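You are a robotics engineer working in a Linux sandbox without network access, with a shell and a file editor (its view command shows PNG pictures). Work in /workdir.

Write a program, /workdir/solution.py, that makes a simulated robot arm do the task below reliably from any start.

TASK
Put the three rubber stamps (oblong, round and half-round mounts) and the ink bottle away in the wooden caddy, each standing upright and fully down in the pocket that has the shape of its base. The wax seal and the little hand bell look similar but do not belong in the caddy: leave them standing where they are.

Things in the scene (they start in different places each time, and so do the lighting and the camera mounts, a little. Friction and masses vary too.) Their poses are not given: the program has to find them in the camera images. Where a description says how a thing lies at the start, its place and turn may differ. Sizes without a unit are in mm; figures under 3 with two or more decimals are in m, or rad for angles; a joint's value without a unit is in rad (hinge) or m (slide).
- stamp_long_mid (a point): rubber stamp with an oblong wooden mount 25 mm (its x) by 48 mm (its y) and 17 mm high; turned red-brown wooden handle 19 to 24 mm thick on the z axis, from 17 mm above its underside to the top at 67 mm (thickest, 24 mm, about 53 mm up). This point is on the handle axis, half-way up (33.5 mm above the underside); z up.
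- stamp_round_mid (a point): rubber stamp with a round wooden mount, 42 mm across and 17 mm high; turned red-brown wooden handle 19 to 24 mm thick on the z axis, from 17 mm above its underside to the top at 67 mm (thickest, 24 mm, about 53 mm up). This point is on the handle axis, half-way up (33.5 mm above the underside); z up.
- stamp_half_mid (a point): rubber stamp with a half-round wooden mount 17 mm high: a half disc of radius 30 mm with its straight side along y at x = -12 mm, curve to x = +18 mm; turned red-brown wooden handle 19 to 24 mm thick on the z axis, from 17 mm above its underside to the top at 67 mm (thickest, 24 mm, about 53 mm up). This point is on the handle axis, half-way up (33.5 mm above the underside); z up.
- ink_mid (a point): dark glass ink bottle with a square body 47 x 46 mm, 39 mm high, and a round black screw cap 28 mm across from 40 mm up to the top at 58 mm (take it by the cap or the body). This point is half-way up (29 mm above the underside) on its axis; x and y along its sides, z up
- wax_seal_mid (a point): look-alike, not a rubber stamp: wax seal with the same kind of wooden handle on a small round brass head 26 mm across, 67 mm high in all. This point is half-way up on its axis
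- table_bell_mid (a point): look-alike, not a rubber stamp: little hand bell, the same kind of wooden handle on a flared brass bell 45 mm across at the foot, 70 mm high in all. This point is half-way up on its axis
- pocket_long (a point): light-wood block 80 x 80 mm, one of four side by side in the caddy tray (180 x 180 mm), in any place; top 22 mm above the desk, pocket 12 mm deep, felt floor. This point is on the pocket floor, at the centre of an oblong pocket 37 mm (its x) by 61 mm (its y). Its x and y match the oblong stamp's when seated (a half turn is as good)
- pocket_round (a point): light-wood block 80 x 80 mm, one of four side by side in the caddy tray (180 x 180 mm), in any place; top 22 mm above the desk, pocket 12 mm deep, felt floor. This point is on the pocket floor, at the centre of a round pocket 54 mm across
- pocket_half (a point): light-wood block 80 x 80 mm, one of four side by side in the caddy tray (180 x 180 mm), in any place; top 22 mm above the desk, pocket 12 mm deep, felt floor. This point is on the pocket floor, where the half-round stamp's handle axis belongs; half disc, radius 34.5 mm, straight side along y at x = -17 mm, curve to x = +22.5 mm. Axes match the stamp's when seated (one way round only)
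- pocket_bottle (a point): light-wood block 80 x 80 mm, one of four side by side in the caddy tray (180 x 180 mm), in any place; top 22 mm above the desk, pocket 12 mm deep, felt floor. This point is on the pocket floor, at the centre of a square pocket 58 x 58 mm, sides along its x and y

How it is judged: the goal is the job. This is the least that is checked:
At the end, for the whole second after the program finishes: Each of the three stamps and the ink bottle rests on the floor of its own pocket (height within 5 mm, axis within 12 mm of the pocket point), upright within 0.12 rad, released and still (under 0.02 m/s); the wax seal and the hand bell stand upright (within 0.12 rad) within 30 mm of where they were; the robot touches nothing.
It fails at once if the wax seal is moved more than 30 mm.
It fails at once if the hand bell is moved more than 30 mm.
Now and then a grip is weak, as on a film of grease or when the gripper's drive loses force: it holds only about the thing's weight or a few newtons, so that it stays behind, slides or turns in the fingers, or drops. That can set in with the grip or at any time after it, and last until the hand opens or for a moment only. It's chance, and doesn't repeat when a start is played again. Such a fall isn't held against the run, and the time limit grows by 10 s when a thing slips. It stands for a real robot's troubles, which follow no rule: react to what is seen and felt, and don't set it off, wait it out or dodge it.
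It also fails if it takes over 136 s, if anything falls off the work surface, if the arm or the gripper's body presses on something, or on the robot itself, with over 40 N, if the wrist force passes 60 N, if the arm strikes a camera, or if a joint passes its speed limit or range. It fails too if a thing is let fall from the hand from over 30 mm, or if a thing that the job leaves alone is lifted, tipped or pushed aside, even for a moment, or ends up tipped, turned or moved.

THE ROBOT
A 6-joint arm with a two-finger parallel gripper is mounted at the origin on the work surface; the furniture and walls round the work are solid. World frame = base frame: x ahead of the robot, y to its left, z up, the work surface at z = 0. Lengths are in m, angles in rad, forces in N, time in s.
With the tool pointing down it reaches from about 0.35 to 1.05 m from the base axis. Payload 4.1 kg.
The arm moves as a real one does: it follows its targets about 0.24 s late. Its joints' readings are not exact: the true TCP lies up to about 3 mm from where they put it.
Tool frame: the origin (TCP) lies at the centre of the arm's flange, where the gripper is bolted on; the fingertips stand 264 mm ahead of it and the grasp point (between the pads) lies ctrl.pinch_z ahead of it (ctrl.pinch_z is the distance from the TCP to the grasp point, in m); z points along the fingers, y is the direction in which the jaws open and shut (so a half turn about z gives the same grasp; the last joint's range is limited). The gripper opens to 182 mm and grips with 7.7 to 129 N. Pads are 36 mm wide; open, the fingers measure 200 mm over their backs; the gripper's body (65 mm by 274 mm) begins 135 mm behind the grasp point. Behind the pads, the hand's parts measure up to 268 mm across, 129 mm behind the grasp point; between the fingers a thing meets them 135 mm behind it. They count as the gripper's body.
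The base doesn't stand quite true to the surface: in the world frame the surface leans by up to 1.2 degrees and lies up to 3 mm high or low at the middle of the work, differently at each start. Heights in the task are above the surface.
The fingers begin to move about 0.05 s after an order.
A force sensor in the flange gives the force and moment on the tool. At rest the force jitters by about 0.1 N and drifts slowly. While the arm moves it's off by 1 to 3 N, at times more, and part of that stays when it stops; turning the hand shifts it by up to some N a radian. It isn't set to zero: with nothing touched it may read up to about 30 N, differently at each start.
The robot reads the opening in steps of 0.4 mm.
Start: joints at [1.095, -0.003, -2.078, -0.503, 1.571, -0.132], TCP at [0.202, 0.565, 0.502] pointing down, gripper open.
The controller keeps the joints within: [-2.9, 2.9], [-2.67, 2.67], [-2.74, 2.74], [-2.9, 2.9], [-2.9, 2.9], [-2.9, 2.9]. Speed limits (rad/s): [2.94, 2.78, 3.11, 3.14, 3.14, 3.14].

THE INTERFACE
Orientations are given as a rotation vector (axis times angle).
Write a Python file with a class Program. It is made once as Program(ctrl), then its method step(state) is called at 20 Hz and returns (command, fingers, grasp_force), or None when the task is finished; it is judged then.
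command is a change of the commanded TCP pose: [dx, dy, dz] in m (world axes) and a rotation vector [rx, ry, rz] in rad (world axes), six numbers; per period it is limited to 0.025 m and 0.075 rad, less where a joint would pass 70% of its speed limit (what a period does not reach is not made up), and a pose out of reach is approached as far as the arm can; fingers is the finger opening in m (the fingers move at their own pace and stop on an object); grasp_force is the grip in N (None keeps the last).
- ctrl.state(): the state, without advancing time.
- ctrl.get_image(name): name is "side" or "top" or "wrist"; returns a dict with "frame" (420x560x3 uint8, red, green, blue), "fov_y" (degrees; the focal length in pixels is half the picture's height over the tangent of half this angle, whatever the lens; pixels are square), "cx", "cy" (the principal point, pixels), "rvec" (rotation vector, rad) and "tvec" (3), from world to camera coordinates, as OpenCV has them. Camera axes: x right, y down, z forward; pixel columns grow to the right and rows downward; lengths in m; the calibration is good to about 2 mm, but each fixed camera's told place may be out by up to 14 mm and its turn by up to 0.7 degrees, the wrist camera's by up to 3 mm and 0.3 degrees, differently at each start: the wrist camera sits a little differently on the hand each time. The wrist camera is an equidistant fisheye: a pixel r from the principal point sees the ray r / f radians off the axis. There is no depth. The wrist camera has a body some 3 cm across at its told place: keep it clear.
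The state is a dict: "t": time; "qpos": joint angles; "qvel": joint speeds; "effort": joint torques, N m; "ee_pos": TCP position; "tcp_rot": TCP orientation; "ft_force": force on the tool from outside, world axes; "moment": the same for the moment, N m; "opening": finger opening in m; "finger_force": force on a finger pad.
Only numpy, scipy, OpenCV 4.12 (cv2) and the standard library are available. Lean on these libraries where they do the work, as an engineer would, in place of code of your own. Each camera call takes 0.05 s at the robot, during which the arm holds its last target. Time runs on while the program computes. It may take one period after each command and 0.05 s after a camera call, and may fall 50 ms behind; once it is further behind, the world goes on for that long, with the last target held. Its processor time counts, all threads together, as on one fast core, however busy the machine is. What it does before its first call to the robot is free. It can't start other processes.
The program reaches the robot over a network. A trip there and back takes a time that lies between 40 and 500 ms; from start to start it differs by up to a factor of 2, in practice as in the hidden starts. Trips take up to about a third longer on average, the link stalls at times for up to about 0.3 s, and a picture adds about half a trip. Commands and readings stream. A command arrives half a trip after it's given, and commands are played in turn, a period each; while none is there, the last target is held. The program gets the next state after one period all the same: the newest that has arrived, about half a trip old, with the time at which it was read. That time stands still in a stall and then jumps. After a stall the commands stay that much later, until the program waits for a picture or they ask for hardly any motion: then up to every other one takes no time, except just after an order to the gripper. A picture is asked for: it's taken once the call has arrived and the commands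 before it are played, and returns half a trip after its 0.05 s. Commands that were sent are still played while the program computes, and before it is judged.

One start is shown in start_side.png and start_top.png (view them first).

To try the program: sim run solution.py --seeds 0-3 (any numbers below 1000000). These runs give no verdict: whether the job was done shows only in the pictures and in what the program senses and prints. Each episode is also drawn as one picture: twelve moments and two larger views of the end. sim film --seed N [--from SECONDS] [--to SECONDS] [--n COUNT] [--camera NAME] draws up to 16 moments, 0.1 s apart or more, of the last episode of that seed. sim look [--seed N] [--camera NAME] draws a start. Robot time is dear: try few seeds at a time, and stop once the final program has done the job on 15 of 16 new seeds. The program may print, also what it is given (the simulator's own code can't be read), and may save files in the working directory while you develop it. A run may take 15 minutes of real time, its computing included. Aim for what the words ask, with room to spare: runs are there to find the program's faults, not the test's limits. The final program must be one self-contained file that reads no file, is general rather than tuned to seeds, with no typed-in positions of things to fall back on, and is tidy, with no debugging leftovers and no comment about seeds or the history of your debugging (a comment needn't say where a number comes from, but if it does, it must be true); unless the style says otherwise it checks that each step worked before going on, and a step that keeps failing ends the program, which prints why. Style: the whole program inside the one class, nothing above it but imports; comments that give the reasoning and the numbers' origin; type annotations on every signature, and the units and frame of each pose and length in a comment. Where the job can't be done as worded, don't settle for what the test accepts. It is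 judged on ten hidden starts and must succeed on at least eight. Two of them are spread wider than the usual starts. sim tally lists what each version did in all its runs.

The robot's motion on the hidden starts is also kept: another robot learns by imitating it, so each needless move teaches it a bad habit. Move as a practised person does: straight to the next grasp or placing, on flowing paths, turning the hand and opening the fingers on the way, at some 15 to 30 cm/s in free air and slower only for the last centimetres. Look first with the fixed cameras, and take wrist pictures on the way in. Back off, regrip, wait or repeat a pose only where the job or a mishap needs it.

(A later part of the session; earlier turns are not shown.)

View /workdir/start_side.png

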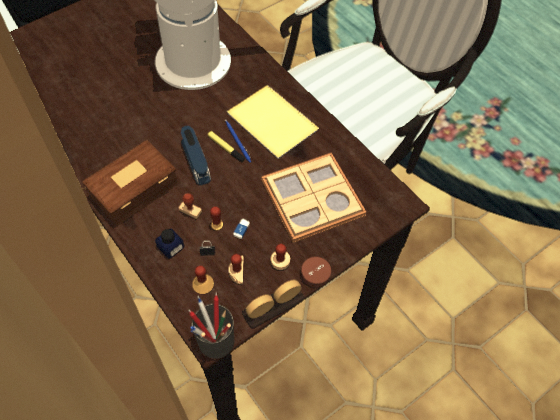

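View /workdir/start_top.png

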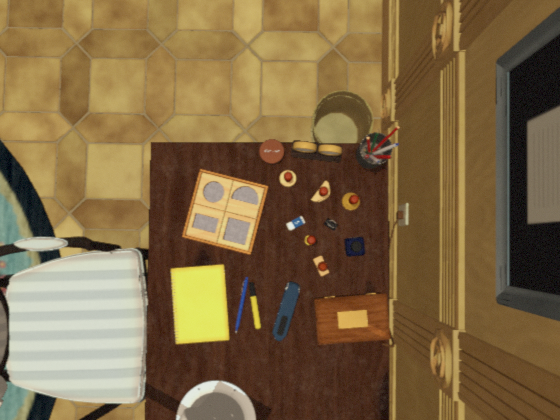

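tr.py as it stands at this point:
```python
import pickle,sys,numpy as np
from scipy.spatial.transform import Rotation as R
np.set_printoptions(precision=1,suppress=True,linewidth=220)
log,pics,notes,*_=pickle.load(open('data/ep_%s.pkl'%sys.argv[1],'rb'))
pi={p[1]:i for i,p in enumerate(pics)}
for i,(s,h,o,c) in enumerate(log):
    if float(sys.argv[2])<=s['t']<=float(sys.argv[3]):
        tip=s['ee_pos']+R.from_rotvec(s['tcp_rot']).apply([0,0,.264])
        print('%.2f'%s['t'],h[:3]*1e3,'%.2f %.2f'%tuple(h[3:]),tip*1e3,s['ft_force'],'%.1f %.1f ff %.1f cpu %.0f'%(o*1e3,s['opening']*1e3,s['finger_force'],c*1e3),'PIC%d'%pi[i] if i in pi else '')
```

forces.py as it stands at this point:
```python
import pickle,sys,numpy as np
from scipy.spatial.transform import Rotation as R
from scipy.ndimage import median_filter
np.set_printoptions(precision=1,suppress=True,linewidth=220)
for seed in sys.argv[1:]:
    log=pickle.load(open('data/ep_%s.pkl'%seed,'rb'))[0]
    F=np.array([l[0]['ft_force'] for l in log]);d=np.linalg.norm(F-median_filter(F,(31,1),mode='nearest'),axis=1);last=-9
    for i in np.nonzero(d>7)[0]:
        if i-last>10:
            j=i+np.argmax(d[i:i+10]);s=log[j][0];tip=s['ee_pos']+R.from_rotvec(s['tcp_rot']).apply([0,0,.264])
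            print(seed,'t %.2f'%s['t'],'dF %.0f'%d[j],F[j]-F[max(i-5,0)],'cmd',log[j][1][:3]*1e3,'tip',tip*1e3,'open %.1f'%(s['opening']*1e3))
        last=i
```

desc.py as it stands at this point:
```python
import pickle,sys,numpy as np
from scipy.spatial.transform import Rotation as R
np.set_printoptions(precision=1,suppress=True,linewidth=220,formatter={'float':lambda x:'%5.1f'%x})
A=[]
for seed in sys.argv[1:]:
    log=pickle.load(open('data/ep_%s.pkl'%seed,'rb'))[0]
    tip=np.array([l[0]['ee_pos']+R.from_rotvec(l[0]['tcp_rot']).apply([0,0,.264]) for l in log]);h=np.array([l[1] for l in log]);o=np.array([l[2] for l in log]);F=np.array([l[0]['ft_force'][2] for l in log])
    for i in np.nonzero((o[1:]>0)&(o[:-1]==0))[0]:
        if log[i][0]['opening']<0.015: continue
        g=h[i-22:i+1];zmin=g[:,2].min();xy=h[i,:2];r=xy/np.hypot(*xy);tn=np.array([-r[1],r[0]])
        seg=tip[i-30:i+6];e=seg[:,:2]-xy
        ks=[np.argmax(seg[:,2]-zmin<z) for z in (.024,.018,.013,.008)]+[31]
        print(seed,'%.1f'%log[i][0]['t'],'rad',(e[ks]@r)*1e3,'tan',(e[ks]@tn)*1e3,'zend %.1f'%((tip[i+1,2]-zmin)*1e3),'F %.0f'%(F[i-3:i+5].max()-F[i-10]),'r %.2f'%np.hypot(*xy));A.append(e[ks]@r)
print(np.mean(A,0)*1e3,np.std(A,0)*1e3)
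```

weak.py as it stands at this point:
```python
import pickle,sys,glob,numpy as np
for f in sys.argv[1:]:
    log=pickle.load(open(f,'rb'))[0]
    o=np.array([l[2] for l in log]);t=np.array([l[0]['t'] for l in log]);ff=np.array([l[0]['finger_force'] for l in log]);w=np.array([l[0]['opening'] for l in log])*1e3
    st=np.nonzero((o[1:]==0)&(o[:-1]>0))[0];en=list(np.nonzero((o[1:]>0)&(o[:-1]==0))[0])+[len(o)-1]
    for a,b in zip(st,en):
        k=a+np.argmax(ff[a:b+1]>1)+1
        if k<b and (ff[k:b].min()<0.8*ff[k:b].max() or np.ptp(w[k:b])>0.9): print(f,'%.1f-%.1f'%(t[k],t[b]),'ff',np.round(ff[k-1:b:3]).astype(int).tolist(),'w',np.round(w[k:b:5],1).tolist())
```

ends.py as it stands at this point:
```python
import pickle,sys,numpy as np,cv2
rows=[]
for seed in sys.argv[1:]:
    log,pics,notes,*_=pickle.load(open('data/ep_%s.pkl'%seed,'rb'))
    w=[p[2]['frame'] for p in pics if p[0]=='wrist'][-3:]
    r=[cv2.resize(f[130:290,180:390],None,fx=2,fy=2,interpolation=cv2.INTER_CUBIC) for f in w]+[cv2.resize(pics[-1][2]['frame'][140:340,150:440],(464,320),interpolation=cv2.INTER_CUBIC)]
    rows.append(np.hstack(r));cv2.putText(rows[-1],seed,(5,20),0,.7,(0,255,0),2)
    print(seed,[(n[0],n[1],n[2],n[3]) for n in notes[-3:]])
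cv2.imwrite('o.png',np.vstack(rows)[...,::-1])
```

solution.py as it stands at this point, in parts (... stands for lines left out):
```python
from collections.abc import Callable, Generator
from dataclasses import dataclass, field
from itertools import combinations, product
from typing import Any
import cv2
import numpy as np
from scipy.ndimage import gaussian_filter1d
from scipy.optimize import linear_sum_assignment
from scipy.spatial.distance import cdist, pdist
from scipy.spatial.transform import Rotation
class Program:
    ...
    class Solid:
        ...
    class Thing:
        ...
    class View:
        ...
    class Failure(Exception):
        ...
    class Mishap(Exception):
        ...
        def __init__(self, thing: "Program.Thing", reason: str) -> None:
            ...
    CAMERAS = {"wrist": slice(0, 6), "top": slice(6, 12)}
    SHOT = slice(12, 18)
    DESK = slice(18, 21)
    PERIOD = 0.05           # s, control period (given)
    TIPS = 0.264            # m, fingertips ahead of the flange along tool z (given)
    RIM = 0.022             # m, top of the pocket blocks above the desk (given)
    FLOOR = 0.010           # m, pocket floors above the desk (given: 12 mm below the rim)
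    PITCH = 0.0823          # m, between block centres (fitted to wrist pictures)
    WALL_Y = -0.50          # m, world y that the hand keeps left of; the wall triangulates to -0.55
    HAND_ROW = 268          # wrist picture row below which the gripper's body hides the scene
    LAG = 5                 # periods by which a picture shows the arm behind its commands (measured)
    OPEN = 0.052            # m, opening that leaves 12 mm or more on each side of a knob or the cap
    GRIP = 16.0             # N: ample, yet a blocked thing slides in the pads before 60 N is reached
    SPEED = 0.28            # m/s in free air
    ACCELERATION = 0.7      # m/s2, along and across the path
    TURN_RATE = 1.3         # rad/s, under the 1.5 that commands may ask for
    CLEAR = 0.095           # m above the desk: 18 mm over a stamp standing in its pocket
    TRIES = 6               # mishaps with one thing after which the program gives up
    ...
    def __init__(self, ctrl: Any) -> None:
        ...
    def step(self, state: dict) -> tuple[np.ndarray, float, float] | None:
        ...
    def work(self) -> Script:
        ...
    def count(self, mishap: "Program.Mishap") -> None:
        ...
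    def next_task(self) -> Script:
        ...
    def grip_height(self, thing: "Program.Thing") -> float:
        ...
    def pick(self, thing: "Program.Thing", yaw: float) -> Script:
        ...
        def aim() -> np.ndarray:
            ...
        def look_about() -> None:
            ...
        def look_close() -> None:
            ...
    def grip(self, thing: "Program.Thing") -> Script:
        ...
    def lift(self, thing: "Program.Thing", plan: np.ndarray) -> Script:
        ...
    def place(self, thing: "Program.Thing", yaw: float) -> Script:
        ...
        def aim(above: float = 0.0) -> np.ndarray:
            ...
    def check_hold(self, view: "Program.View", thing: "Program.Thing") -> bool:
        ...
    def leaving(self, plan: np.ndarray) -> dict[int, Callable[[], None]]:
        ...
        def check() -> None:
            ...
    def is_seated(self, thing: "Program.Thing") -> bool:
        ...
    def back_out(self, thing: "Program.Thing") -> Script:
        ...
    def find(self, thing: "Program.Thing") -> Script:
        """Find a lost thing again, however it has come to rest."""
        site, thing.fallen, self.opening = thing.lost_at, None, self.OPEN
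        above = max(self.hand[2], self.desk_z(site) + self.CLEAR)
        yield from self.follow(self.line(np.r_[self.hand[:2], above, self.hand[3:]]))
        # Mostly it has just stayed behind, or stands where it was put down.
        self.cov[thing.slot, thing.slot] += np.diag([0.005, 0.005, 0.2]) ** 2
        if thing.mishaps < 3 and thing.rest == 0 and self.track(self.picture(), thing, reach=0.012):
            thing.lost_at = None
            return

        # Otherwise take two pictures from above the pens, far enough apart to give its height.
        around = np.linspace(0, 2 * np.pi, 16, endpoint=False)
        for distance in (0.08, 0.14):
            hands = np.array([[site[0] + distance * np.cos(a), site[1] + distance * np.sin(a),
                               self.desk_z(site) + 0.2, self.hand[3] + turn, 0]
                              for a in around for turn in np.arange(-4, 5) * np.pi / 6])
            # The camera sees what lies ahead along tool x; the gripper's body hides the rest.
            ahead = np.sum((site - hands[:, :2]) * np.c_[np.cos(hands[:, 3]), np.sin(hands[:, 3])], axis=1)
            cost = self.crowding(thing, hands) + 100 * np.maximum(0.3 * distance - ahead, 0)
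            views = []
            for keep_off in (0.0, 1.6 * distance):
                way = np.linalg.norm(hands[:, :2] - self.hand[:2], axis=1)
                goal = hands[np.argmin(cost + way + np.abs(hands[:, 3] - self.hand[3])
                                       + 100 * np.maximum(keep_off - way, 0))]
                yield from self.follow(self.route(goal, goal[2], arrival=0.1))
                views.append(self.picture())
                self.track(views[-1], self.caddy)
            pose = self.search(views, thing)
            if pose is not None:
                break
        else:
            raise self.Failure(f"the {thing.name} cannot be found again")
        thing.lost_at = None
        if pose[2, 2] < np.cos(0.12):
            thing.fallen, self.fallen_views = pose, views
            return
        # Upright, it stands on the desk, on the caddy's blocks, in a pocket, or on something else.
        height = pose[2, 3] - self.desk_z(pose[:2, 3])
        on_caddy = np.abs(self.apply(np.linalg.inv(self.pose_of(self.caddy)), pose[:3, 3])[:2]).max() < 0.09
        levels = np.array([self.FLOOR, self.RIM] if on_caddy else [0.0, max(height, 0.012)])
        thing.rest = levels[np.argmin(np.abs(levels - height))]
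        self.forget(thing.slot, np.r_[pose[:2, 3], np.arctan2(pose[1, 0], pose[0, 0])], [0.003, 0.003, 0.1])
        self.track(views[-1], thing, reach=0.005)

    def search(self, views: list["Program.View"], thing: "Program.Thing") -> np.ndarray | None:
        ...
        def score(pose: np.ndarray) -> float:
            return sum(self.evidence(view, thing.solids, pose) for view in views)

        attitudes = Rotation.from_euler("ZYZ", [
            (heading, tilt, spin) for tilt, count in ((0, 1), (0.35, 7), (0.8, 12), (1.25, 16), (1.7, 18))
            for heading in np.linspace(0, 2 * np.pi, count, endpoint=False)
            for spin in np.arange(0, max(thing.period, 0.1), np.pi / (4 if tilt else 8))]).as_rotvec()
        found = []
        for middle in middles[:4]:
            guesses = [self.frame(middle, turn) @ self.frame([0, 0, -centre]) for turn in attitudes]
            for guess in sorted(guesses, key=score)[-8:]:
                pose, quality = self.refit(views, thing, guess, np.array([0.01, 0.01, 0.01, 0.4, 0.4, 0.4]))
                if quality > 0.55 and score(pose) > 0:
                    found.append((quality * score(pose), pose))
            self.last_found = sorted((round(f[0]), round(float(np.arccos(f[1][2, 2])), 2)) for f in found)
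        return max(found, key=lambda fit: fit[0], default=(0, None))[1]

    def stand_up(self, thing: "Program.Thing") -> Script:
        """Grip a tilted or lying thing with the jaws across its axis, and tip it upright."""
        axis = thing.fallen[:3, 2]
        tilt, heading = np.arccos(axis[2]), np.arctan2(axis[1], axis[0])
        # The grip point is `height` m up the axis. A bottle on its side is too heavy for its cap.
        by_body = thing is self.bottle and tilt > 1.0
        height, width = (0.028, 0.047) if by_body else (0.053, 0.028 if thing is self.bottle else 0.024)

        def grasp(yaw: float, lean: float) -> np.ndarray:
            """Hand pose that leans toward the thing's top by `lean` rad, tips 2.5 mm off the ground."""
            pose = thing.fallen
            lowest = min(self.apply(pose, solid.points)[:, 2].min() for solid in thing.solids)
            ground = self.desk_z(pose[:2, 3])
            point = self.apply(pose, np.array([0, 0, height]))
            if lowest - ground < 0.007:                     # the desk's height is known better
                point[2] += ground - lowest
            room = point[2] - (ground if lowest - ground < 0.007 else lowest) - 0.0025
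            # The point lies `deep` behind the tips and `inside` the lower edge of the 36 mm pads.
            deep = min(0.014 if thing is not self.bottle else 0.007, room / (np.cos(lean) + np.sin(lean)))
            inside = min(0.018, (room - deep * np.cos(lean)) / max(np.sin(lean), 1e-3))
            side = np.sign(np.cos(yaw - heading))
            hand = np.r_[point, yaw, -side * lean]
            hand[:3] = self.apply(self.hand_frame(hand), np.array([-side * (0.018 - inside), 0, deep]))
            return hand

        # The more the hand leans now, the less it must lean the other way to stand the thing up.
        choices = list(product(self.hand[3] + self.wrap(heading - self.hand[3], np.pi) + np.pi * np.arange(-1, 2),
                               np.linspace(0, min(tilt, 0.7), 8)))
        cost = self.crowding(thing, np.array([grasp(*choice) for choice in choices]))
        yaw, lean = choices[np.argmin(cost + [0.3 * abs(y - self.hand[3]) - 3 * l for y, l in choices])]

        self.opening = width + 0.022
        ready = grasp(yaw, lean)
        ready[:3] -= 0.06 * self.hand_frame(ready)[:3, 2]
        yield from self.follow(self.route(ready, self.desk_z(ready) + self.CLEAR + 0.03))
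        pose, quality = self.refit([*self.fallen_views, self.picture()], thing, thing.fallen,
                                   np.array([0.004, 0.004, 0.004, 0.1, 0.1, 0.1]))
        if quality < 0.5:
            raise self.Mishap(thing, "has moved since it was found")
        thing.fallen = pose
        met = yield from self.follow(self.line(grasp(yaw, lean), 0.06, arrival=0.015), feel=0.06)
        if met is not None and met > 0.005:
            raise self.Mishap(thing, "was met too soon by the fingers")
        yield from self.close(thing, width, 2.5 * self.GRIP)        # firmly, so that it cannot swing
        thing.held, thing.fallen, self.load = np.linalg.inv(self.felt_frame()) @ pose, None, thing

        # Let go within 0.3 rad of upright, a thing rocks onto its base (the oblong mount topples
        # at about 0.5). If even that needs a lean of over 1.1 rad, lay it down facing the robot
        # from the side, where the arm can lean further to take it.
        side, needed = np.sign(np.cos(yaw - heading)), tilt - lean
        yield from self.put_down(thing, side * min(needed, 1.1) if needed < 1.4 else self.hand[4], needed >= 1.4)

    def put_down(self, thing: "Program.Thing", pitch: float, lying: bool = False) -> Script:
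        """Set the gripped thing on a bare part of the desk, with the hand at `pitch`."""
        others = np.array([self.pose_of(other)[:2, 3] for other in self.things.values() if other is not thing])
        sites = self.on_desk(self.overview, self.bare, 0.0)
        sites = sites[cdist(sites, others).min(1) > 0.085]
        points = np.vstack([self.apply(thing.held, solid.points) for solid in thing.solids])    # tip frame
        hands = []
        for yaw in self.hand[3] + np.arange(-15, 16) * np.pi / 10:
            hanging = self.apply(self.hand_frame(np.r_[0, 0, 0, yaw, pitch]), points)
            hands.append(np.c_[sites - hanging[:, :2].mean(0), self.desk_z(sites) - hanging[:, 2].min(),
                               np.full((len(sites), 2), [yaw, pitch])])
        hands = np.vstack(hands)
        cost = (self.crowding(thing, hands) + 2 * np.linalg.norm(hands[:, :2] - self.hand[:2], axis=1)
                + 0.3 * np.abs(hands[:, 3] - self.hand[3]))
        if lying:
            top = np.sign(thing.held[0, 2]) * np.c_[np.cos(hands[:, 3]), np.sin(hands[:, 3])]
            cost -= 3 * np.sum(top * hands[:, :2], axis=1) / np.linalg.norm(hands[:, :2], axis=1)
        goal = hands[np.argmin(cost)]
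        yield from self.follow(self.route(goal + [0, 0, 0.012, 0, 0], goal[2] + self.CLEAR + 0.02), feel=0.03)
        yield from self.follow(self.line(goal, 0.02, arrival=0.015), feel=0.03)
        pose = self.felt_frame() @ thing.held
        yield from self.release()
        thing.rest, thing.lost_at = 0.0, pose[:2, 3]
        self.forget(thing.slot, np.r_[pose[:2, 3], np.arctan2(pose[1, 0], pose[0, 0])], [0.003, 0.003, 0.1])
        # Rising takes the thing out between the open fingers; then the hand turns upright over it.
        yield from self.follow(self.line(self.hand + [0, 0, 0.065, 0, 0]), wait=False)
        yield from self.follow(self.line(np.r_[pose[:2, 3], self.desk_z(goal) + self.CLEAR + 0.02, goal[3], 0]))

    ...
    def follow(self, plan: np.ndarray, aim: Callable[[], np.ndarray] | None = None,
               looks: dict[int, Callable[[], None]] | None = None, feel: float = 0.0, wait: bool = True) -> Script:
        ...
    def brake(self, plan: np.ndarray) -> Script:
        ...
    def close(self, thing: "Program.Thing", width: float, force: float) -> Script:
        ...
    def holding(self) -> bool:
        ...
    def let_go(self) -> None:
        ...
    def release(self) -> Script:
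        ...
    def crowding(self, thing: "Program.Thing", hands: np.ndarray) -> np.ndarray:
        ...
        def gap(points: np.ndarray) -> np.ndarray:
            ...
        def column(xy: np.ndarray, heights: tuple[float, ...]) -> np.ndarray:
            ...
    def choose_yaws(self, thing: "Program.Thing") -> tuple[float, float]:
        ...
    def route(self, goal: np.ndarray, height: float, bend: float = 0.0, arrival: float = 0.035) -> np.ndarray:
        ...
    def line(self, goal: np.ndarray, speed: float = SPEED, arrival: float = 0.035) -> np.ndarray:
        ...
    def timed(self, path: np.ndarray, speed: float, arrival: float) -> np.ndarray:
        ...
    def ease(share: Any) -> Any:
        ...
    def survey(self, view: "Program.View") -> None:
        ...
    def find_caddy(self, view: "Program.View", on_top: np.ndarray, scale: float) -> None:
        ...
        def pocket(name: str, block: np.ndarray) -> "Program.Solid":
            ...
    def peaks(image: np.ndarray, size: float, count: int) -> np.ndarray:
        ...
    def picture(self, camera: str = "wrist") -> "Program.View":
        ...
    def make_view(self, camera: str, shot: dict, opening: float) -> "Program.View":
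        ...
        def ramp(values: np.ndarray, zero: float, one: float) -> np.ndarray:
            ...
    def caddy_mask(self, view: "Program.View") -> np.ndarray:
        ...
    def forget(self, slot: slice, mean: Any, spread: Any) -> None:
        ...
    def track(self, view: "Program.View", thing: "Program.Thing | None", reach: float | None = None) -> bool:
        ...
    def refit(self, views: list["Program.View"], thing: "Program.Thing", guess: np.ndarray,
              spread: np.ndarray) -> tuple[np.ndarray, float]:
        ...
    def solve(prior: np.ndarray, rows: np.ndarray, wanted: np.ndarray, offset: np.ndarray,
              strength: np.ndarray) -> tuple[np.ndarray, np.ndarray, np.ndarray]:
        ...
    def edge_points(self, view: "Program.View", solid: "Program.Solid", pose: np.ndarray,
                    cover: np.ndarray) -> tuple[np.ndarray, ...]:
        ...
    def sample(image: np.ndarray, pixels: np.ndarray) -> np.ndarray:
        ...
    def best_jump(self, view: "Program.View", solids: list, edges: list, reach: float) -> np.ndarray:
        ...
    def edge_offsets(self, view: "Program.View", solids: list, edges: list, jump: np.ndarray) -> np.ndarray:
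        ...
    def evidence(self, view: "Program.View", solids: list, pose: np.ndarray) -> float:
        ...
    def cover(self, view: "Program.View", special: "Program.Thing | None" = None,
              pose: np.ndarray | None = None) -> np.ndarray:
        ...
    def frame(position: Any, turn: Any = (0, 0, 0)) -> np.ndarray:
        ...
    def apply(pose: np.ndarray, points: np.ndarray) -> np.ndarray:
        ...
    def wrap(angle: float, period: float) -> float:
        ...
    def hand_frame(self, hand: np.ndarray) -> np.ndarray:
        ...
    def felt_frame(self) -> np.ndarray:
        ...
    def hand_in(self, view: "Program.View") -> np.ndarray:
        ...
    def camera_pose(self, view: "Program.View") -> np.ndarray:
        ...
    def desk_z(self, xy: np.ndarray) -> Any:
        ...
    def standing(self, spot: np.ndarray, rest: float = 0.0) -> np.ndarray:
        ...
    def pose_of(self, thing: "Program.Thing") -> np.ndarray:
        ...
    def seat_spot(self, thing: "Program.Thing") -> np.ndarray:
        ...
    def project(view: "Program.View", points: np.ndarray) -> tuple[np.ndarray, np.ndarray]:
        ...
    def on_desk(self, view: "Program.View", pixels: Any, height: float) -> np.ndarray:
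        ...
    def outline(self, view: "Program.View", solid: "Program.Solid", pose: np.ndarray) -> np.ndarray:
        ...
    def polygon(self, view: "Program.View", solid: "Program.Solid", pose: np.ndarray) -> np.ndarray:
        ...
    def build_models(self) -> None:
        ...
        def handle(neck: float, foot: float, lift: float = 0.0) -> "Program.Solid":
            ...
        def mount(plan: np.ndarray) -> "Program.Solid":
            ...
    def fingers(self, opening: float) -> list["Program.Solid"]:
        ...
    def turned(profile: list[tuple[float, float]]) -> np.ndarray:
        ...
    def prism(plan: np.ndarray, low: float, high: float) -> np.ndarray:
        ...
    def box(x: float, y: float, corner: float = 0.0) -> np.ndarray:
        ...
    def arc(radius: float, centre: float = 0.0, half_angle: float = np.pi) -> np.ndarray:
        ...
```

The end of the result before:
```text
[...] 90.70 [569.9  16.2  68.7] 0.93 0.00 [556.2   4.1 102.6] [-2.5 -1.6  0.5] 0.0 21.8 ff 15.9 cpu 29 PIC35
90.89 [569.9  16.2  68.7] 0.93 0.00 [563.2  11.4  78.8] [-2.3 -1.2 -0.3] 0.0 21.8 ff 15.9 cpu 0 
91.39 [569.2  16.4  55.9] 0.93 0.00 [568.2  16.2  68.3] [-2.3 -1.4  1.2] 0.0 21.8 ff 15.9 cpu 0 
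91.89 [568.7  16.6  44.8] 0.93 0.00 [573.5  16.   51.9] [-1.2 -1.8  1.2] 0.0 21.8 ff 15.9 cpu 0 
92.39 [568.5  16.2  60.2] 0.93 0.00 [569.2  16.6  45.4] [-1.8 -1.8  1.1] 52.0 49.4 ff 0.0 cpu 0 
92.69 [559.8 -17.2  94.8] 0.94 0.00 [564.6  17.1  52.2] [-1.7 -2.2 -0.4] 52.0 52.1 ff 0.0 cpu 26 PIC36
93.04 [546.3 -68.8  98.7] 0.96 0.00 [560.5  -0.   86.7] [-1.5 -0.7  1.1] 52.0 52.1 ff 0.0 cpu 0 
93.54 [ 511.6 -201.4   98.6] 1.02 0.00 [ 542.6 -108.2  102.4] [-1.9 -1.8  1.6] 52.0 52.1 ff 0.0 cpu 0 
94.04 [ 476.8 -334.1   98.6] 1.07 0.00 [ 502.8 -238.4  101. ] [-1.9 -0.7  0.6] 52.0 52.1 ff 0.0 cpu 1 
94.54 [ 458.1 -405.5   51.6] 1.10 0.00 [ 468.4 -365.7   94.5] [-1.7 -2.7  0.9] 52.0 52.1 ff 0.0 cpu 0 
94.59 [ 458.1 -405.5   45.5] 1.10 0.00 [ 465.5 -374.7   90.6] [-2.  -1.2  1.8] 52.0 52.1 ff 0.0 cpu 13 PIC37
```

```bash
cd /workdir && export OMP_NUM_THREADS=1 OPENBLAS_NUM_THREADS=1; python3 tr.py 27 4.6 8.2 | cut -c1-130; python3 forces.py 24 25 26 27; python3 desc.py 24 25 26 27; python3 weak.py data/ep_2[4-7].pkl
```

View /workdir/pics/part_0_27.png

```text
4.61 [ 539.2 -107.1   45.8] 1.23 0.00 [ 539.8 -106.5   47.4] [-1.4 -0.3  1.1] 0.0 52.1 ff 0.0 cpu 0 
4.66 [ 539.2 -107.1   45.8] 1.23 0.00 [ 540.  -106.5   47.3] [-1.2 -0.7  1.5] 0.0 52.1 ff 0.0 cpu 0 
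4.71 [ 539.2 -107.1   45.8] 1.23 0.00 [ 540.  -106.6   47.3] [-1.3 -0.6  1.6] 0.0 49.0 ff 0.0 cpu 0 
4.76 [ 539.2 -107.1   45.8] 1.23 0.00 [ 540.1 -106.6   47.3] [-1.1 -0.6  1.5] 0.0 40.2 ff 0.0 cpu 0 
4.81 [ 539.2 -107.1   45.8] 1.23 0.00 [ 540.  -106.6   47.3] [-1.4 -0.5  1.9] 0.0 28.7 ff 0.5 cpu 0 
4.86 [ 539.2 -107.1   47.3] 1.23 0.00 [ 540.  -106.5   47.2] [-0.9 -0.1  4.8] 0.0 26.4 ff 16.1 cpu 16 PIC4
5.06 [ 539.2 -107.1   50.2] 1.23 0.00 [ 540.  -106.6   47.1] [-2.2 -0.6  4.6] 0.0 26.4 ff 16.0 cpu 0 
5.11 [ 539.2 -107.1   54.8] 1.23 0.00 [ 540.  -106.6   47. ] [-2.  -0.3  4.4] 0.0 26.4 ff 16.0 cpu 0 
5.16 [ 539.2 -107.1   61.1] 1.23 0.00 [ 540.  -106.5   47. ] [-1.2 -0.8  4.5] 0.0 26.4 ff 16.0 cpu 0 
5.21 [ 539.2 -107.1   69.1] 1.23 0.00 [ 540.  -106.6   47. ] [-0.9 -1.1  4.2] 0.0 26.4 ff 16.0 cpu 0 
5.26 [ 539.2 -107.1   78.8] 1.23 0.00 [ 540.  -106.5   46.9] [-1.1 -0.8  3.9] 0.0 26.4 ff 16.0 cpu 0 
5.31 [ 539.2 -107.1   90.1] 1.23 0.00 [ 539.9 -106.5   47.1] [ 0.  -0.3  1.2] 0.0 26.4 ff 16.0 cpu 0 
5.36 [ 539.2 -107.   100.8] 1.23 0.00 [ 538.6 -106.1   47.7] [-0.1 -0.9  0.1] 0.0 26.4 ff 16.0 cpu 0 
5.41 [ 539.4 -105.9  109.7] 1.24 0.00 [ 536.7 -105.4   49.6] [-0.5 -1.1 -0.5] 0.0 26.0 ff 16.0 cpu 0 
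5.46 [ 539.9 -103.3  117.2] 1.25 0.00 [ 534.8 -104.7   53.4] [-1.1 -0.5 -1.1] 0.0 25.7 ff 16.0 cpu 0 
5.51 [540.6 -99.3 123.7] 1.26 0.00 [ 533.  -104.1   58.7] [-1.9 -1.3  6.4] 0.0 23.7 ff 17.8 cpu 0 
5.56 [541.4 -94.9 128.2] 1.27 0.00 [ 532.3 -103.8   66.1] [-1.9 -1.3 -0.5] 0.0 9.2 ff 0.0 cpu 1 
5.61 [542.1 -91.  131.2] 1.28 0.00 [ 532.1 -103.8   74.6] [-1.  -1.1  1.2] 0.0 3.1 ff 0.0 cpu 0 
5.66 [542.6 -88.2 133.2] 1.29 0.00 [ 532.8 -104.    84.1] [ 0.3 -0.9  0.9] 0.0 1.1 ff 0.0 cpu 0 
5.71 [542.8 -86.7 134.1] 1.29 0.00 [ 533.6 -104.3   93.5] [-1.4 -0.5  1.5] 0.0 0.4 ff 0.0 cpu 1 
5.76 [542.8 -86.7 134.1] 1.29 0.00 [ 534.3 -104.5  102.1] [-1.  -1.3  1.3] 52.0 0.4 ff 0.0 cpu 0 
5.81 [542.8 -86.7 134.1] 1.29 0.00 [ 534.8 -104.3  109.6] [-1.6 -2.5  2.2] 52.0 0.4 ff 0.0 cpu 0 
5.86 [542.8 -86.7 134.1] 1.29 0.00 [ 535.5 -102.8  115.7] [-1.6 -1.9  1.8] 52.0 0.4 ff 0.0 cpu 0 
5.91 [542.8 -86.7 134.1] 1.29 0.00 [ 536.  -100.5  120.4] [-1.4 -1.6  2. ] 52.0 3.4 ff 0.0 cpu 0 
5.96 [542.8 -86.7 134.1] 1.29 0.00 [536.8 -97.6 124.1] [-1.4 -0.5  1.4] 52.0 12.3 ff 0.0 cpu 0 
6.01 [542.8 -86.7 134.1] 1.29 0.00 [537.9 -94.9 126.9] [-1.8 -0.5  1.6] 52.0 23.7 ff 0.0 cpu 0 
6.06 [542.8 -86.7 134.1] 1.29 0.00 [539.1 -92.6 129. ] [-2.  -1.2  1.6] 52.0 35.6 ff 0.0 cpu 0 
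6.11 [542.8 -86.7 134.1] 1.29 0.00 [540.1 -90.7 130.5] [-1.5 -0.9  2. ] 52.0 46.0 ff 0.0 cpu 0 
6.16 [542.8 -86.7 134.1] 1.29 0.00 [540.7 -89.3 131.4] [-1.3 -0.6  1.6] 52.0 49.8 ff 0.0 cpu 0 
6.21 [542.8 -86.7 134.1] 1.29 0.00 [541.2 -88.2 132.1] [-1.  -0.7  1.1] 52.0 51.3 ff 0.0 cpu 0 
6.26 [542.1 -87.7 133.8] 1.29 0.00 [541.5 -87.5 132.5] [-1.3 -1.   1.3] 52.0 51.7 ff 0.0 cpu 20 PIC5
6.45 [540.7 -89.4 131.9] 1.29 0.00 [542.4 -86.4 133.9] [-1.4 -0.2  0.7] 52.0 52.1 ff 0.0 cpu 1 
6.50 [539.2 -91.4 128.1] 1.29 0.00 [542.6 -86.3 134.1] [-1.9 -0.4  1.4] 52.0 52.1 ff 0.0 cpu 1 
6.55 [537.5 -93.5 122.6] 1.29 0.00 [542.7 -86.3 134.3] [-1.8 -0.1  0.9] 52.0 52.1 ff 0.0 cpu 1 
6.60 [535.6 -96.  115.5] 1.29 0.00 [542.8 -86.3 134.4] [-1.5 -0.5  0.8] 52.0 52.1 ff 0.0 cpu 0 
6.65 [533.8 -98.4 106.7] 1.29 0.00 [542.8 -86.3 134.5] [-1.6 -0.2  1.3] 52.0 52.1 ff 0.0 cpu 0 
6.70 [ 532.1 -100.5   96.1] 1.29 0.00 [542.8 -86.3 134.5] [-1.7 -0.5  0.8] 52.0 52.1 ff 0.0 cpu 0 
6.75 [ 531.2 -101.7   86. ] 1.29 0.00 [543.2 -86.4 134.8] [-3.1 -0.8 -0.7] 52.0 52.1 ff 0.0 cpu 0 
6.80 [ 530.7 -102.3   77.4] 1.29 0.00 [545.5 -87.2 135.6] [0.1 0.7 2.9] 52.0 52.1 ff 0.0 cpu 0 
6.85 [ 530.5 -102.6   70.2] 1.29 0.00 [546.2 -88.6 133.5] [-0.7 -0.1  3.9] 52.0 52.1 ff 0.0 cpu 33 PIC6
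7.04 [ 530.4 -102.7   64.2] 1.29 0.00 [539.3 -95.2 103.6] [-2.6 -0.2  1.7] 52.0 52.1 ff 0.0 cpu 0 
7.09 [ 530.3 -102.8   59.3] 1.29 0.00 [537.1 -96.   95.5] [-2.2 -0.8  0.6] 52.0 52.1 ff 0.0 cpu 0 
7.14 [ 530.3 -102.8   55.2] 1.29 0.00 [535.5 -96.6  89.5] [-2.  -0.6  0.8] 52.0 52.1 ff 0.0 cpu 0 
7.19 [ 530.3 -102.9   51.8] 1.29 0.00 [535.2 -97.5  85.8] [-1.9  0.3  2.1] 52.0 52.1 ff 0.0 cpu 0 
7.24 [ 530.3 -102.9   49.1] 1.29 0.00 [535.4 -98.6  82.6] [-1.8 -0.3  2.5] 52.0 52.1 ff 0.0 cpu 0 
7.29 [ 530.3 -102.9   46.9] 1.29 0.00 [535.2 -99.6  78.5] [-1.5 -0.3  2.5] 52.0 52.1 ff 0.0 cpu 0 
7.34 [ 530.3 -102.9   45. ] 1.29 0.00 [ 534.8 -100.2   73.7] [-0.7 -0.   2.1] 52.0 52.1 ff 0.0 cpu 1 
7.39 [ 530.3 -102.9   45. ] 1.29 0.00 [ 534.3 -100.4   68.8] [-0.9 -0.4  1.9] 52.0 52.1 ff 0.0 cpu 0 
7.44 [ 530.3 -102.9   45. ] 1.29 0.00 [ 533.8 -100.7   64.1] [-2.3 -0.4  1.7] 52.0 52.1 ff 0.0 cpu 0 
7.49 [ 530.3 -102.9   45. ] 1.29 0.00 [ 533.1 -100.9   59.5] [-1.3  0.   1.8] 52.0 52.1 ff 0.0 cpu 0 
7.54 [ 530.3 -102.9   45. ] 1.29 0.00 [ 532.3 -101.1   55.5] [-1.9  0.2  1.1] 52.0 52.1 ff 0.0 cpu 0 
7.59 [ 530.3 -102.9   45. ] 1.29 0.00 [ 531.5 -101.3   52. ] [-0.3 -1.   1.4] 52.0 52.1 ff 0.0 cpu 0 
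7.64 [ 530.3 -102.9   45. ] 1.29 0.00 [ 531.  -101.5   49.5] [-0.6 -0.1  0.4] 52.0 52.1 ff 0.0 cpu 1 
7.69 [ 530.3 -102.9   45. ] 1.29 0.00 [ 530.6 -101.7   47.9] [-1.5 -0.3  1.3] 52.0 52.1 ff 0.0 cpu 0 
7.74 [ 530.3 -102.9   45. ] 1.29 0.00 [ 530.6 -101.9   47.1] [-1.9 -0.3  1.2] 0.0 52.1 ff 0.0 cpu 0 
7.79 [ 530.3 -102.9   45. ] 1.29 0.00 [ 530.7 -102.1   46.8] [-1.2 -0.5  1.7] 0.0 52.1 ff 0.0 cpu 0 
7.84 [ 530.3 -102.9   45. ] 1.29 0.00 [ 530.9 -102.3   46.7] [-0.9 -0.5  1.6] 0.0 52.1 ff 0.0 cpu 0 
7.89 [ 530.3 -102.9   45. ] 1.29 0.00 [ 531.  -102.4   46.7] [-1.2 -0.7  1.7] 0.0 49.0 ff 0.0 cpu 0 
7.94 [ 530.3 -102.9   45. ] 1.29 0.00 [ 531.  -102.5   46.6] [-1.  -0.4  1.7] 0.0 40.2 ff 0.0 cpu 0 
7.99 [ 530.3 -102.9   45. ] 1.29 0.00 [ 530.9 -102.5   46.5] [-1.2 -0.3  1.8] 0.0 28.7 ff 0.2 cpu 0 
8.04 [ 530.3 -102.9   46.5] 1.29 0.00 [ 530.9 -102.5   46.5] [-1.5  0.6  4.4] 0.0 26.4 ff 16.0 cpu 20 PIC7
24 t 15.15 dF 7 [-2.6  1.1  6.2] cmd [530.7 -88.   25.1] tip [531.3 -87.9  22. ] open 45.6
24 t 24.93 dF 8 [-2.3  1.1  6.6] cmd [516.  -63.1  69.3] tip [517.  -63.   47.1] open 26.4
25 t 22.16 dF 11 [-4.6  0.9 10.1] cmd [552.5 -59.   41.5] tip [553.1 -58.7  41.6] open 22.6
25 t 25.79 dF 7 [-0.7  2.   6.7] cmd [ 390.  -345.3   48.5] tip [ 390.3 -345.3   34.3] open 22.2
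26 t 4.97 dF 10 [-4.3  0.5  9.2] cmd [442.2 -48.5  53.6] tip [442.5 -48.5  30.9] open 23.4
26 t 42.18 dF 11 [-4.1  3.9 10. ] cmd [ 573.5 -216.7   46.8] tip [ 573.8 -217.4   46.8] open 21.8
27 t 8.44 dF 8 [-2.8  1.3  6.7] cmd [ 530.3 -102.9   77.8] tip [ 531.1 -102.5   46.4] open 26.4
27 t 83.90 dF 38 [-9.7  4.7 35.8] cmd [ 435.2 -127.6   46.9] tip [ 436.9 -128.2   46.2] open 21.8
27 t 89.15 dF 9 [-2.7  1.2  8.7] cmd [ 422.5 -141.8   53.2] tip [ 423.6 -141.3   30.3] open 21.8
24 19.9 rad [  3.2   3.4   0.7   0.2   0.1] tan [  0.7   0.8   0.3   0.2   0.2] zend 1.8 F 1 r 0.52
24 27.7 rad [  3.4   2.0   0.6   0.3  -0.1] tan [ -0.2   0.1   0.3   0.3   0.4] zend 1.9 F 2 r 0.61
24 33.6 rad [  1.9   1.0   0.6  -0.1  -0.3] tan [ -0.3   0.1   0.2   0.3   0.4] zend 1.7 F -0 r 0.53
24 40.8 rad [  1.7   0.8   0.3  -0.4  -0.7] tan [ -0.3   0.1   0.2   0.3   0.5] zend 1.7 F 0 r 0.52
24 50.4 rad [  1.6   0.7   0.3  -0.3  -0.6] tan [  0.0   0.3   0.3   0.4   0.4] zend 1.7 F 1 r 0.61
25 8.7 rad [  3.3   3.2   2.0   0.4  -0.1] tan [ -1.4   0.3   0.5   0.7   0.8] zend 1.6 F 1 r 0.56
25 14.8 rad [  2.7   1.9   0.9   0.1  -0.3] tan [  0.3   0.5   0.7   0.8   0.9] zend 2.1 F 1 r 0.47
25 22.0 rad [  2.1   1.5   0.5  -0.1   0.2] tan [  0.6   0.7   0.8   0.9   0.4] zend 1.7 F 10 r 0.56
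26 8.2 rad [  2.4   4.0   4.9   3.5   1.3] tan [ -0.4  -0.3  -0.3   0.0   0.4] zend 1.9 F 0 r 0.63
26 14.2 rad [  2.2   1.1   0.7   0.1  -0.2] tan [ -0.3  -0.1  -0.3  -0.4  -0.4] zend 2.2 F 1 r 0.55
26 22.1 rad [  2.7   1.5   1.0   0.3  -0.0] tan [ -0.6  -0.0   0.1   0.4   0.5] zend 2.3 F 1 r 0.56
26 42.1 rad [ -2.9  -1.6   0.2  -0.0   0.5] tan [ -6.5  -3.8   0.0  -0.0  -0.5] zend 2.7 F 10 r 0.61
26 50.6 rad [  2.3   1.1   0.6  -0.1  -0.4] tan [ -0.1   0.1   0.1   0.2   0.2] zend 2.3 F -0 r 0.63
27 11.2 rad [  2.3   1.7   0.9   0.3   0.1] tan [  0.2   0.4   0.5   0.6   0.6] zend 2.1 F 2 r 0.58
27 19.1 rad [  1.8   1.3   0.4  -0.1  -0.2] tan [ -0.7   0.1   0.2   0.4   0.4] zend 1.9 F 0 r 0.51
27 39.1 rad [ -1.2  -1.1   0.1  -0.4  -0.5] tan [ -5.8  -5.3  -0.1   0.0   0.0] zend 2.4 F 0 r 0.46
27 51.7 rad [  1.1   0.9   0.4  -0.4  -0.5] tan [ -1.5  -1.3  -0.2  -0.0   0.0] zend 2.4 F 0 r 0.47
27 64.9 rad [  0.8   0.7   0.4  -0.4  -0.5] tan [ -1.1  -1.0  -0.2  -0.0   0.0] zend 2.4 F 1 r 0.46
27 83.8 rad [  6.2   6.2   1.0   0.4   1.0] tan [ -3.5  -3.5  -0.4   0.0  -0.1] zend 4.3 F 37 r 0.45
27 92.0 rad [ -0.6   2.4   3.7   4.8   1.1] tan [ -0.8  -0.5  -0.7  -0.8  -0.2] zend 1.3 F 1 r 0.57
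27 100.3 rad [  1.7   1.1   0.2  -0.3  -0.4] tan [ -0.6  -0.3  -0.1   0.0   0.0] zend 2.4 F -0 r 0.50
[  1.8   1.6   1.0   0.4  -0.0] [  1.8   1.6   1.2   1.3   0.5]
data/ep_24.pkl 4.5-6.0 ff [16, 16, 16, 16, 16, 16, 16, 2, 0, 0] w [26.0, 26.0, 26.0, 26.0, 26.4, 16.5]
data/ep_25.pkl 18.4-22.0 ff [16, 16, 16, 16, 16, 16, 16, 16, 16, 16, 16, 16, 16, 16, 16, 16, 16, 16, 16, 16, 16, 16, 16] w [23.0, 23.0, 23.0, 22.6, 22.6, 22.6, 22.6, 22.6, 22.6, 22.6, 22.6, 22.6, 22.6, 22.6]
data/ep_25.pkl 25.7-27.1 ff [16, 16, 16, 16, 16, 16, 16, 0, 0, 0] w [22.2, 22.2, 22.2, 22.2, 24.1, 12.6]
data/ep_26.pkl 26.1-27.5 ff [16, 16, 16, 16, 16, 16, 16, 0, 0, 0] w [22.2, 22.2, 22.2, 22.2, 23.7, 12.6]
data/ep_27.pkl 5.1-5.7 ff [16, 16, 16, 16, 0] w [26.4, 26.4, 9.2]
data/ep_27.pkl 23.4-24.8 ff [16, 16, 16, 16, 16, 16, 16, 16, 0, 0] w [21.8, 21.8, 21.8, 21.8, 21.8, 21.8]
data/ep_27.pkl 48.5-51.7 ff [10, 9, 9, 40, 40, 40, 40, 40, 40, 40, 40, 40, 40, 40, 40, 40, 40, 40, 40, 40] w [21.8, 22.6, 21.8, 21.8, 21.8, 21.8, 21.8, 21.8, 21.8, 21.8, 21.8, 21.8]
```

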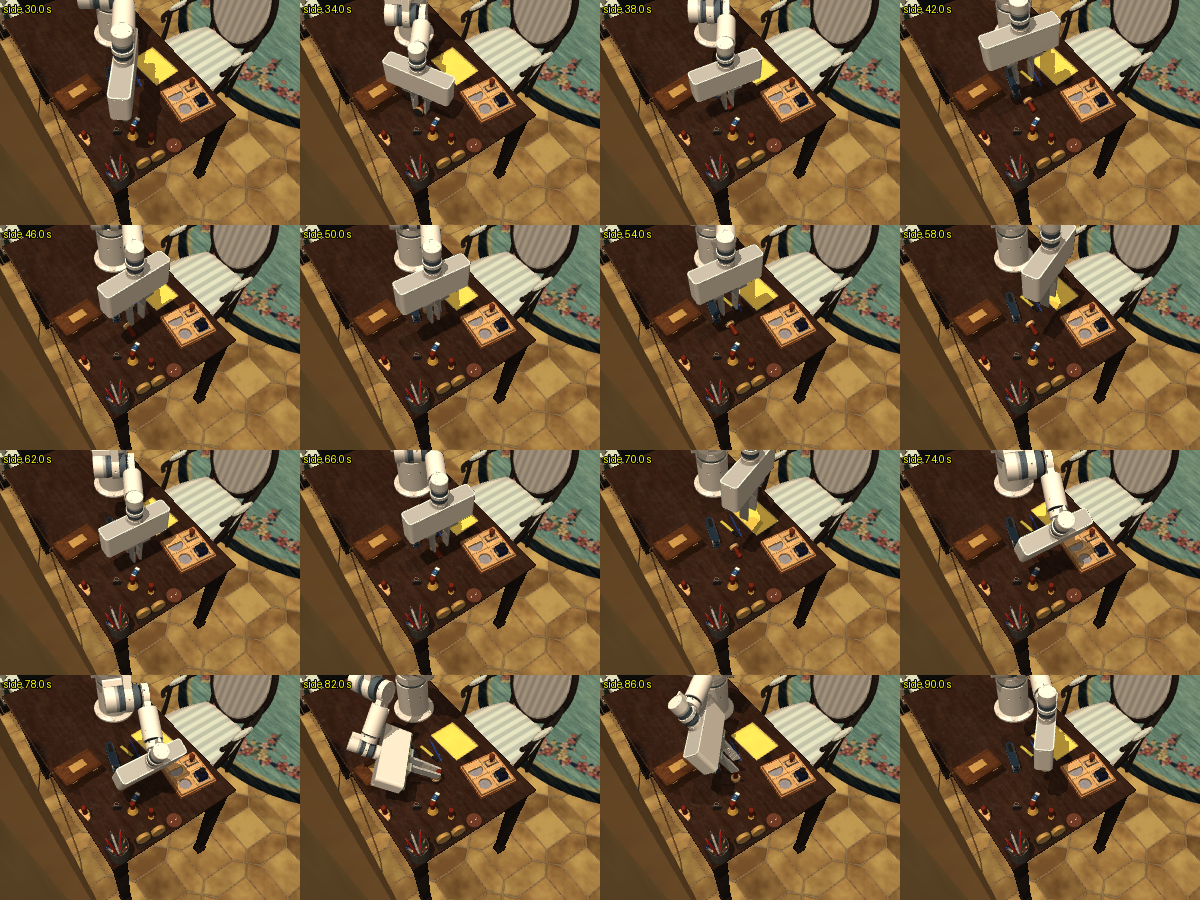

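```bash
cd /workdir && python3 - <<'E'
s=open('solution.py').read()
def rep(a,b):
    global s
    assert s.count(a)==1,(s.count(a),a)
    s=s.replace(a,b)
rep("for distance in (0.08, 0.14):","for distance in (0.12, 0.2, 0.28):")
rep("100 * np.maximum(0.3 * distance - ahead, 0)","100 * np.maximum(0.75 * distance - ahead, 0)")
rep("for keep_off in (0.0, 1.6 * distance):","for keep_off in (0.0, 0.12):")
rep('''                if quality > 0.55 and score(pose) > 0:
''','''                # It lies on the desk, or at most as high as the caddy's blocks.
                if quality > 0.55 and score(pose) > 0 and -0.008 < self.ground_gap(thing, pose) < 0.03:
''')
rep('''    def stand_up(self, thing''','''    def ground_gap(self, thing: "Program.Thing", pose: np.ndarray) -> float:
        """Height (m) above the desk of a thing's lowest point, at a world pose."""
        return min(self.apply(pose, solid.points)[:, 2].min() for solid in thing.solids) - self.desk_z(pose[:2, 3])

    def stand_up(self, thing''')
rep('''            pose = thing.fallen
            lowest = min(self.apply(pose, solid.points)[:, 2].min() for solid in thing.solids)
            ground = self.desk_z(pose[:2, 3])
            point = self.apply(pose, np.array([0, 0, height]))
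            if lowest - ground < 0.007:                     # the desk's height is known better
                point[2] += ground - lowest
            room = point[2] - (ground if lowest - ground < 0.007 else lowest) - 0.0025
''','''            point, gap = self.apply(thing.fallen, np.array([0, 0, height])), self.ground_gap(thing, thing.fallen)
            room = point[2] - self.desk_z(point) - gap - 0.0025
            if gap < 0.007:                                 # then it is on the desk, whose height is known better
                point[2] -= gap
''')
rep('''        # The more the hand leans now, the less it must lean the other way to stand the thing up.
''','''        # The more the hand leans now, the less it must lean the other way to stand the thing up.
        # It can lean 1.1 rad that way, and a thing let go within 0.3 rad of upright rocks onto its
        # base (the oblong mount topples at about 0.5), so 1.4 rad of tilt may be left at the most.
''')
rep('''        yaw, lean = choices[np.argmin(cost + [0.3 * abs(y - self.hand[3]) - 3 * l for y, l in choices])]
''','''        cost += [0.3 * abs(yaw - self.hand[3]) - 3 * lean + 4 * (tilt - lean > 1.4) for yaw, lean in choices]
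        yaw, lean = choices[np.argmin(cost)]
''')
rep('''        # Let go within 0.3 rad of upright, a thing rocks onto its base (the oblong mount topples
        # at about 0.5). If even that needs a lean of over 1.1 rad, lay it down facing the robot
        # from the side, where the arm can lean further to take it.
        side, needed = np.sign(np.cos(yaw - heading)), tilt - lean
        yield from self.put_down(thing, side * min(needed, 1.1) if needed < 1.4 else self.hand[4], needed >= 1.4)
''','''        if tilt - lean <= 1.4:
            yield from self.put_down(thing, np.sign(np.cos(yaw - heading)) * min(tilt - lean, 1.1))
        else:
            self.count(self.Mishap(thing, "lies too cramped to be stood up from there"))
            yield from self.put_down(thing, self.hand[4], lying=True)
''')
rep('''        """Set the gripped thing on a bare part of the desk, with the hand at `pitch`."""''',
'''        """Set the gripped thing on a bare part of the desk, with the hand at `pitch` (rad).

        A `lying` thing is laid with its top away from the robot, where the arm has room to lean.
        """''')
rep('''        yield from self.follow(self.line(goal, 0.02, arrival=0.015), feel=0.03)
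''','''        self.force = self.GRIP                              # so that it gives when it meets the desk
        yield from self.follow(self.line(goal, 0.02, arrival=0.012), feel=0.03)
''')
open('solution.py','w').write(s)
E
export OMP_NUM_THREADS=1 OPENBLAS_NUM_THREADS=1
cat > audit.py <<'E'
# least clearance between the moving parts (fingers, carried thing) and everything else, from the logs
import pickle,sys,numpy as np,cv2
from scipy.spatial import ConvexHull,cKDTree
from solution import Program
def dense(pts,step=.003):
    h=ConvexHull(pts);out=[]
    for t in pts[h.simplices]:
        n=int(max(np.linalg.norm(t-np.roll(t,1,0),axis=1))/step)+1
        a,b=np.meshgrid(np.arange(n+1),np.arange(n+1));k=a+b<=n
        out.append(t[0]+np.outer(a[k]/n,t[1]-t[0])+np.outer(b[k]/n,t[2]-t[0]))
    o=np.vstack(out);return o[np.unique(np.round(o/step).astype(int),axis=0,return_index=True)[1]]
for seed in sys.argv[1:]:
    log,pics,notes,snap=pickle.load(open('data/ep_%s.pkl'%seed,'rb'))
    class C:
        def state(s): return log[0][0]
    p=Program(C());p.survey(p.make_view('top',pics[1][2],.18))
    D={n:np.vstack([dense(s.points) for s in t.solids]) for n,t in p.things.items()}
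    final=notes[-1][4].copy();final[p.SHOT]=0;p.mean=final.copy()
    cl=p.on_desk(p.overview,p.clutter,.01);cl=cKDTree(np.vstack([np.c_[cl,p.desk_z(cl)+h] for h in(.005,.012,.02)]))
    steps=np.array([pics[n[0]][1] for n in notes]);res={};held=None;last=-1
    for i,(s,h,o,c) in enumerate(log):
        k=np.searchsorted(steps,i,side='right')-1
        if k<8: continue
        if k!=last:
            last=k;p.mean=notes[k][4].copy()
            for n,t in p.things.items(): t.rest,t.fallen=snap[k][n][0],snap[k][n][2]
            for n in('wax seal','hand bell'): p.mean[p.things[n].slot]=final[p.things[n].slot]
            trees={n:cKDTree(p.apply(p.pose_of(t),D[n])) for n,t in p.things.items()}
        p.state=s;F=p.felt_frame()
        if s['finger_force']>2 and held is None:
            n=min(p.things,key=lambda n:np.linalg.norm(p.pose_of(p.things[n])[:2,3]-F[:2,3]));held=(n,np.linalg.inv(F)@p.pose_of(p.things[n]))
        if held and s['finger_force']<.5 and o>0: del trees[held[0]];held=None
        if F[2,3]>.17: continue
        fing=p.apply(F,np.vstack([dense(f.points,.005) for f in p.fingers(s['opening'])]))
        for part,pts in(('fing',fing),('load',None if held is None else p.apply(F@held[1],D[held[0]]))):
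            if pts is None: continue
            for n,t in list(trees.items())+[('clutter',cl)]:
                if held and n==held[0]: continue
                d=t.query(pts,distance_upper_bound=.04)[0].min()
                own=n!='clutter' and np.linalg.norm(p.pose_of(p.things[n])[:2,3]-F[:2,3])<.03
                key=part+':'+('own' if own else 'alike' if n in('wax seal','hand bell') else n if n=='clutter' else 'other')
                if own and (o==0 or s['opening']<.045): continue
                if d<res.get(key,(1,))[0]: res[key]=(d,s['t'])
    print(seed,' '.join('%s %.0f@%.1f'%(k,1e3*v[0],v[1]) for k,v in sorted(res.items())))
E
python3 audit.py 6 7 8 9 10 11 12 13 24 25 26 27
```

```text
6 fing:alike 33@9.9 fing:clutter 26@12.1 fing:other 7@31.4 fing:own 8@4.6 load:alike 23@13.2 load:clutter 23@12.2 load:other 21@14.0
7 fing:alike 30@25.0 fing:clutter 24@12.5 fing:other 17@16.2 fing:own 8@25.1 load:alike 34@18.4 load:clutter 20@12.4 load:other 29@21.9
8 fing:clutter 23@10.8 fing:other 17@25.5 fing:own 9@17.8 load:clutter 23@11.3 load:other 26@24.9
9 fing:alike 27@4.3 fing:clutter 35@4.6 fing:other 36@9.1 fing:own 9@8.7 load:alike 19@6.1 load:clutter 31@5.2
10 fing:alike 29@4.3 fing:clutter 29@4.9 fing:other 14@25.4 fing:own 8@18.5 load:alike 33@21.9 load:clutter 21@5.7 load:other 14@22.6
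11 fing:clutter 21@11.4 fing:other 19@16.3 fing:own 8@26.1 load:alike 34@20.5 load:clutter 32@11.8 load:other 14@30.0
12 fing:alike 37@25.2 fing:clutter 21@10.8 fing:other 17@16.8 fing:own 8@16.8 load:alike 22@21.5 load:clutter 34@11.3 load:other 33@31.9
13 fing:alike 33@9.3 fing:clutter 20@11.0 fing:other 19@31.5 fing:own 8@8.6 load:alike 27@13.0 load:clutter 5@11.9 load:other 19@13.6
24 fing:alike 22@12.8 fing:clutter 26@30.3 fing:other 6@12.8 fing:own 3@3.8 load:alike 31@4.5 load:clutter 33@15.6 load:other 30@50.0
25 fing:alike 15@4.7 fing:clutter 21@11.6 fing:other 23@16.1 fing:own 8@4.7 load:alike 20@26.6 load:clutter 28@12.3 load:other 29@18.9
26 fing:alike 5@36.0 fing:clutter 2@36.0 fing:other 19@51.3 fing:own 8@3.8 load:alike 23@27.2 load:clutter 21@5.3 load:other 18@49.2
27 fing:alike 31@13.7 fing:clutter 17@48.5 fing:other 9@76.0 fing:own 6@4.3 load:alike 31@16.2 load:clutter 1@38.1 load:other 29@100.4
```

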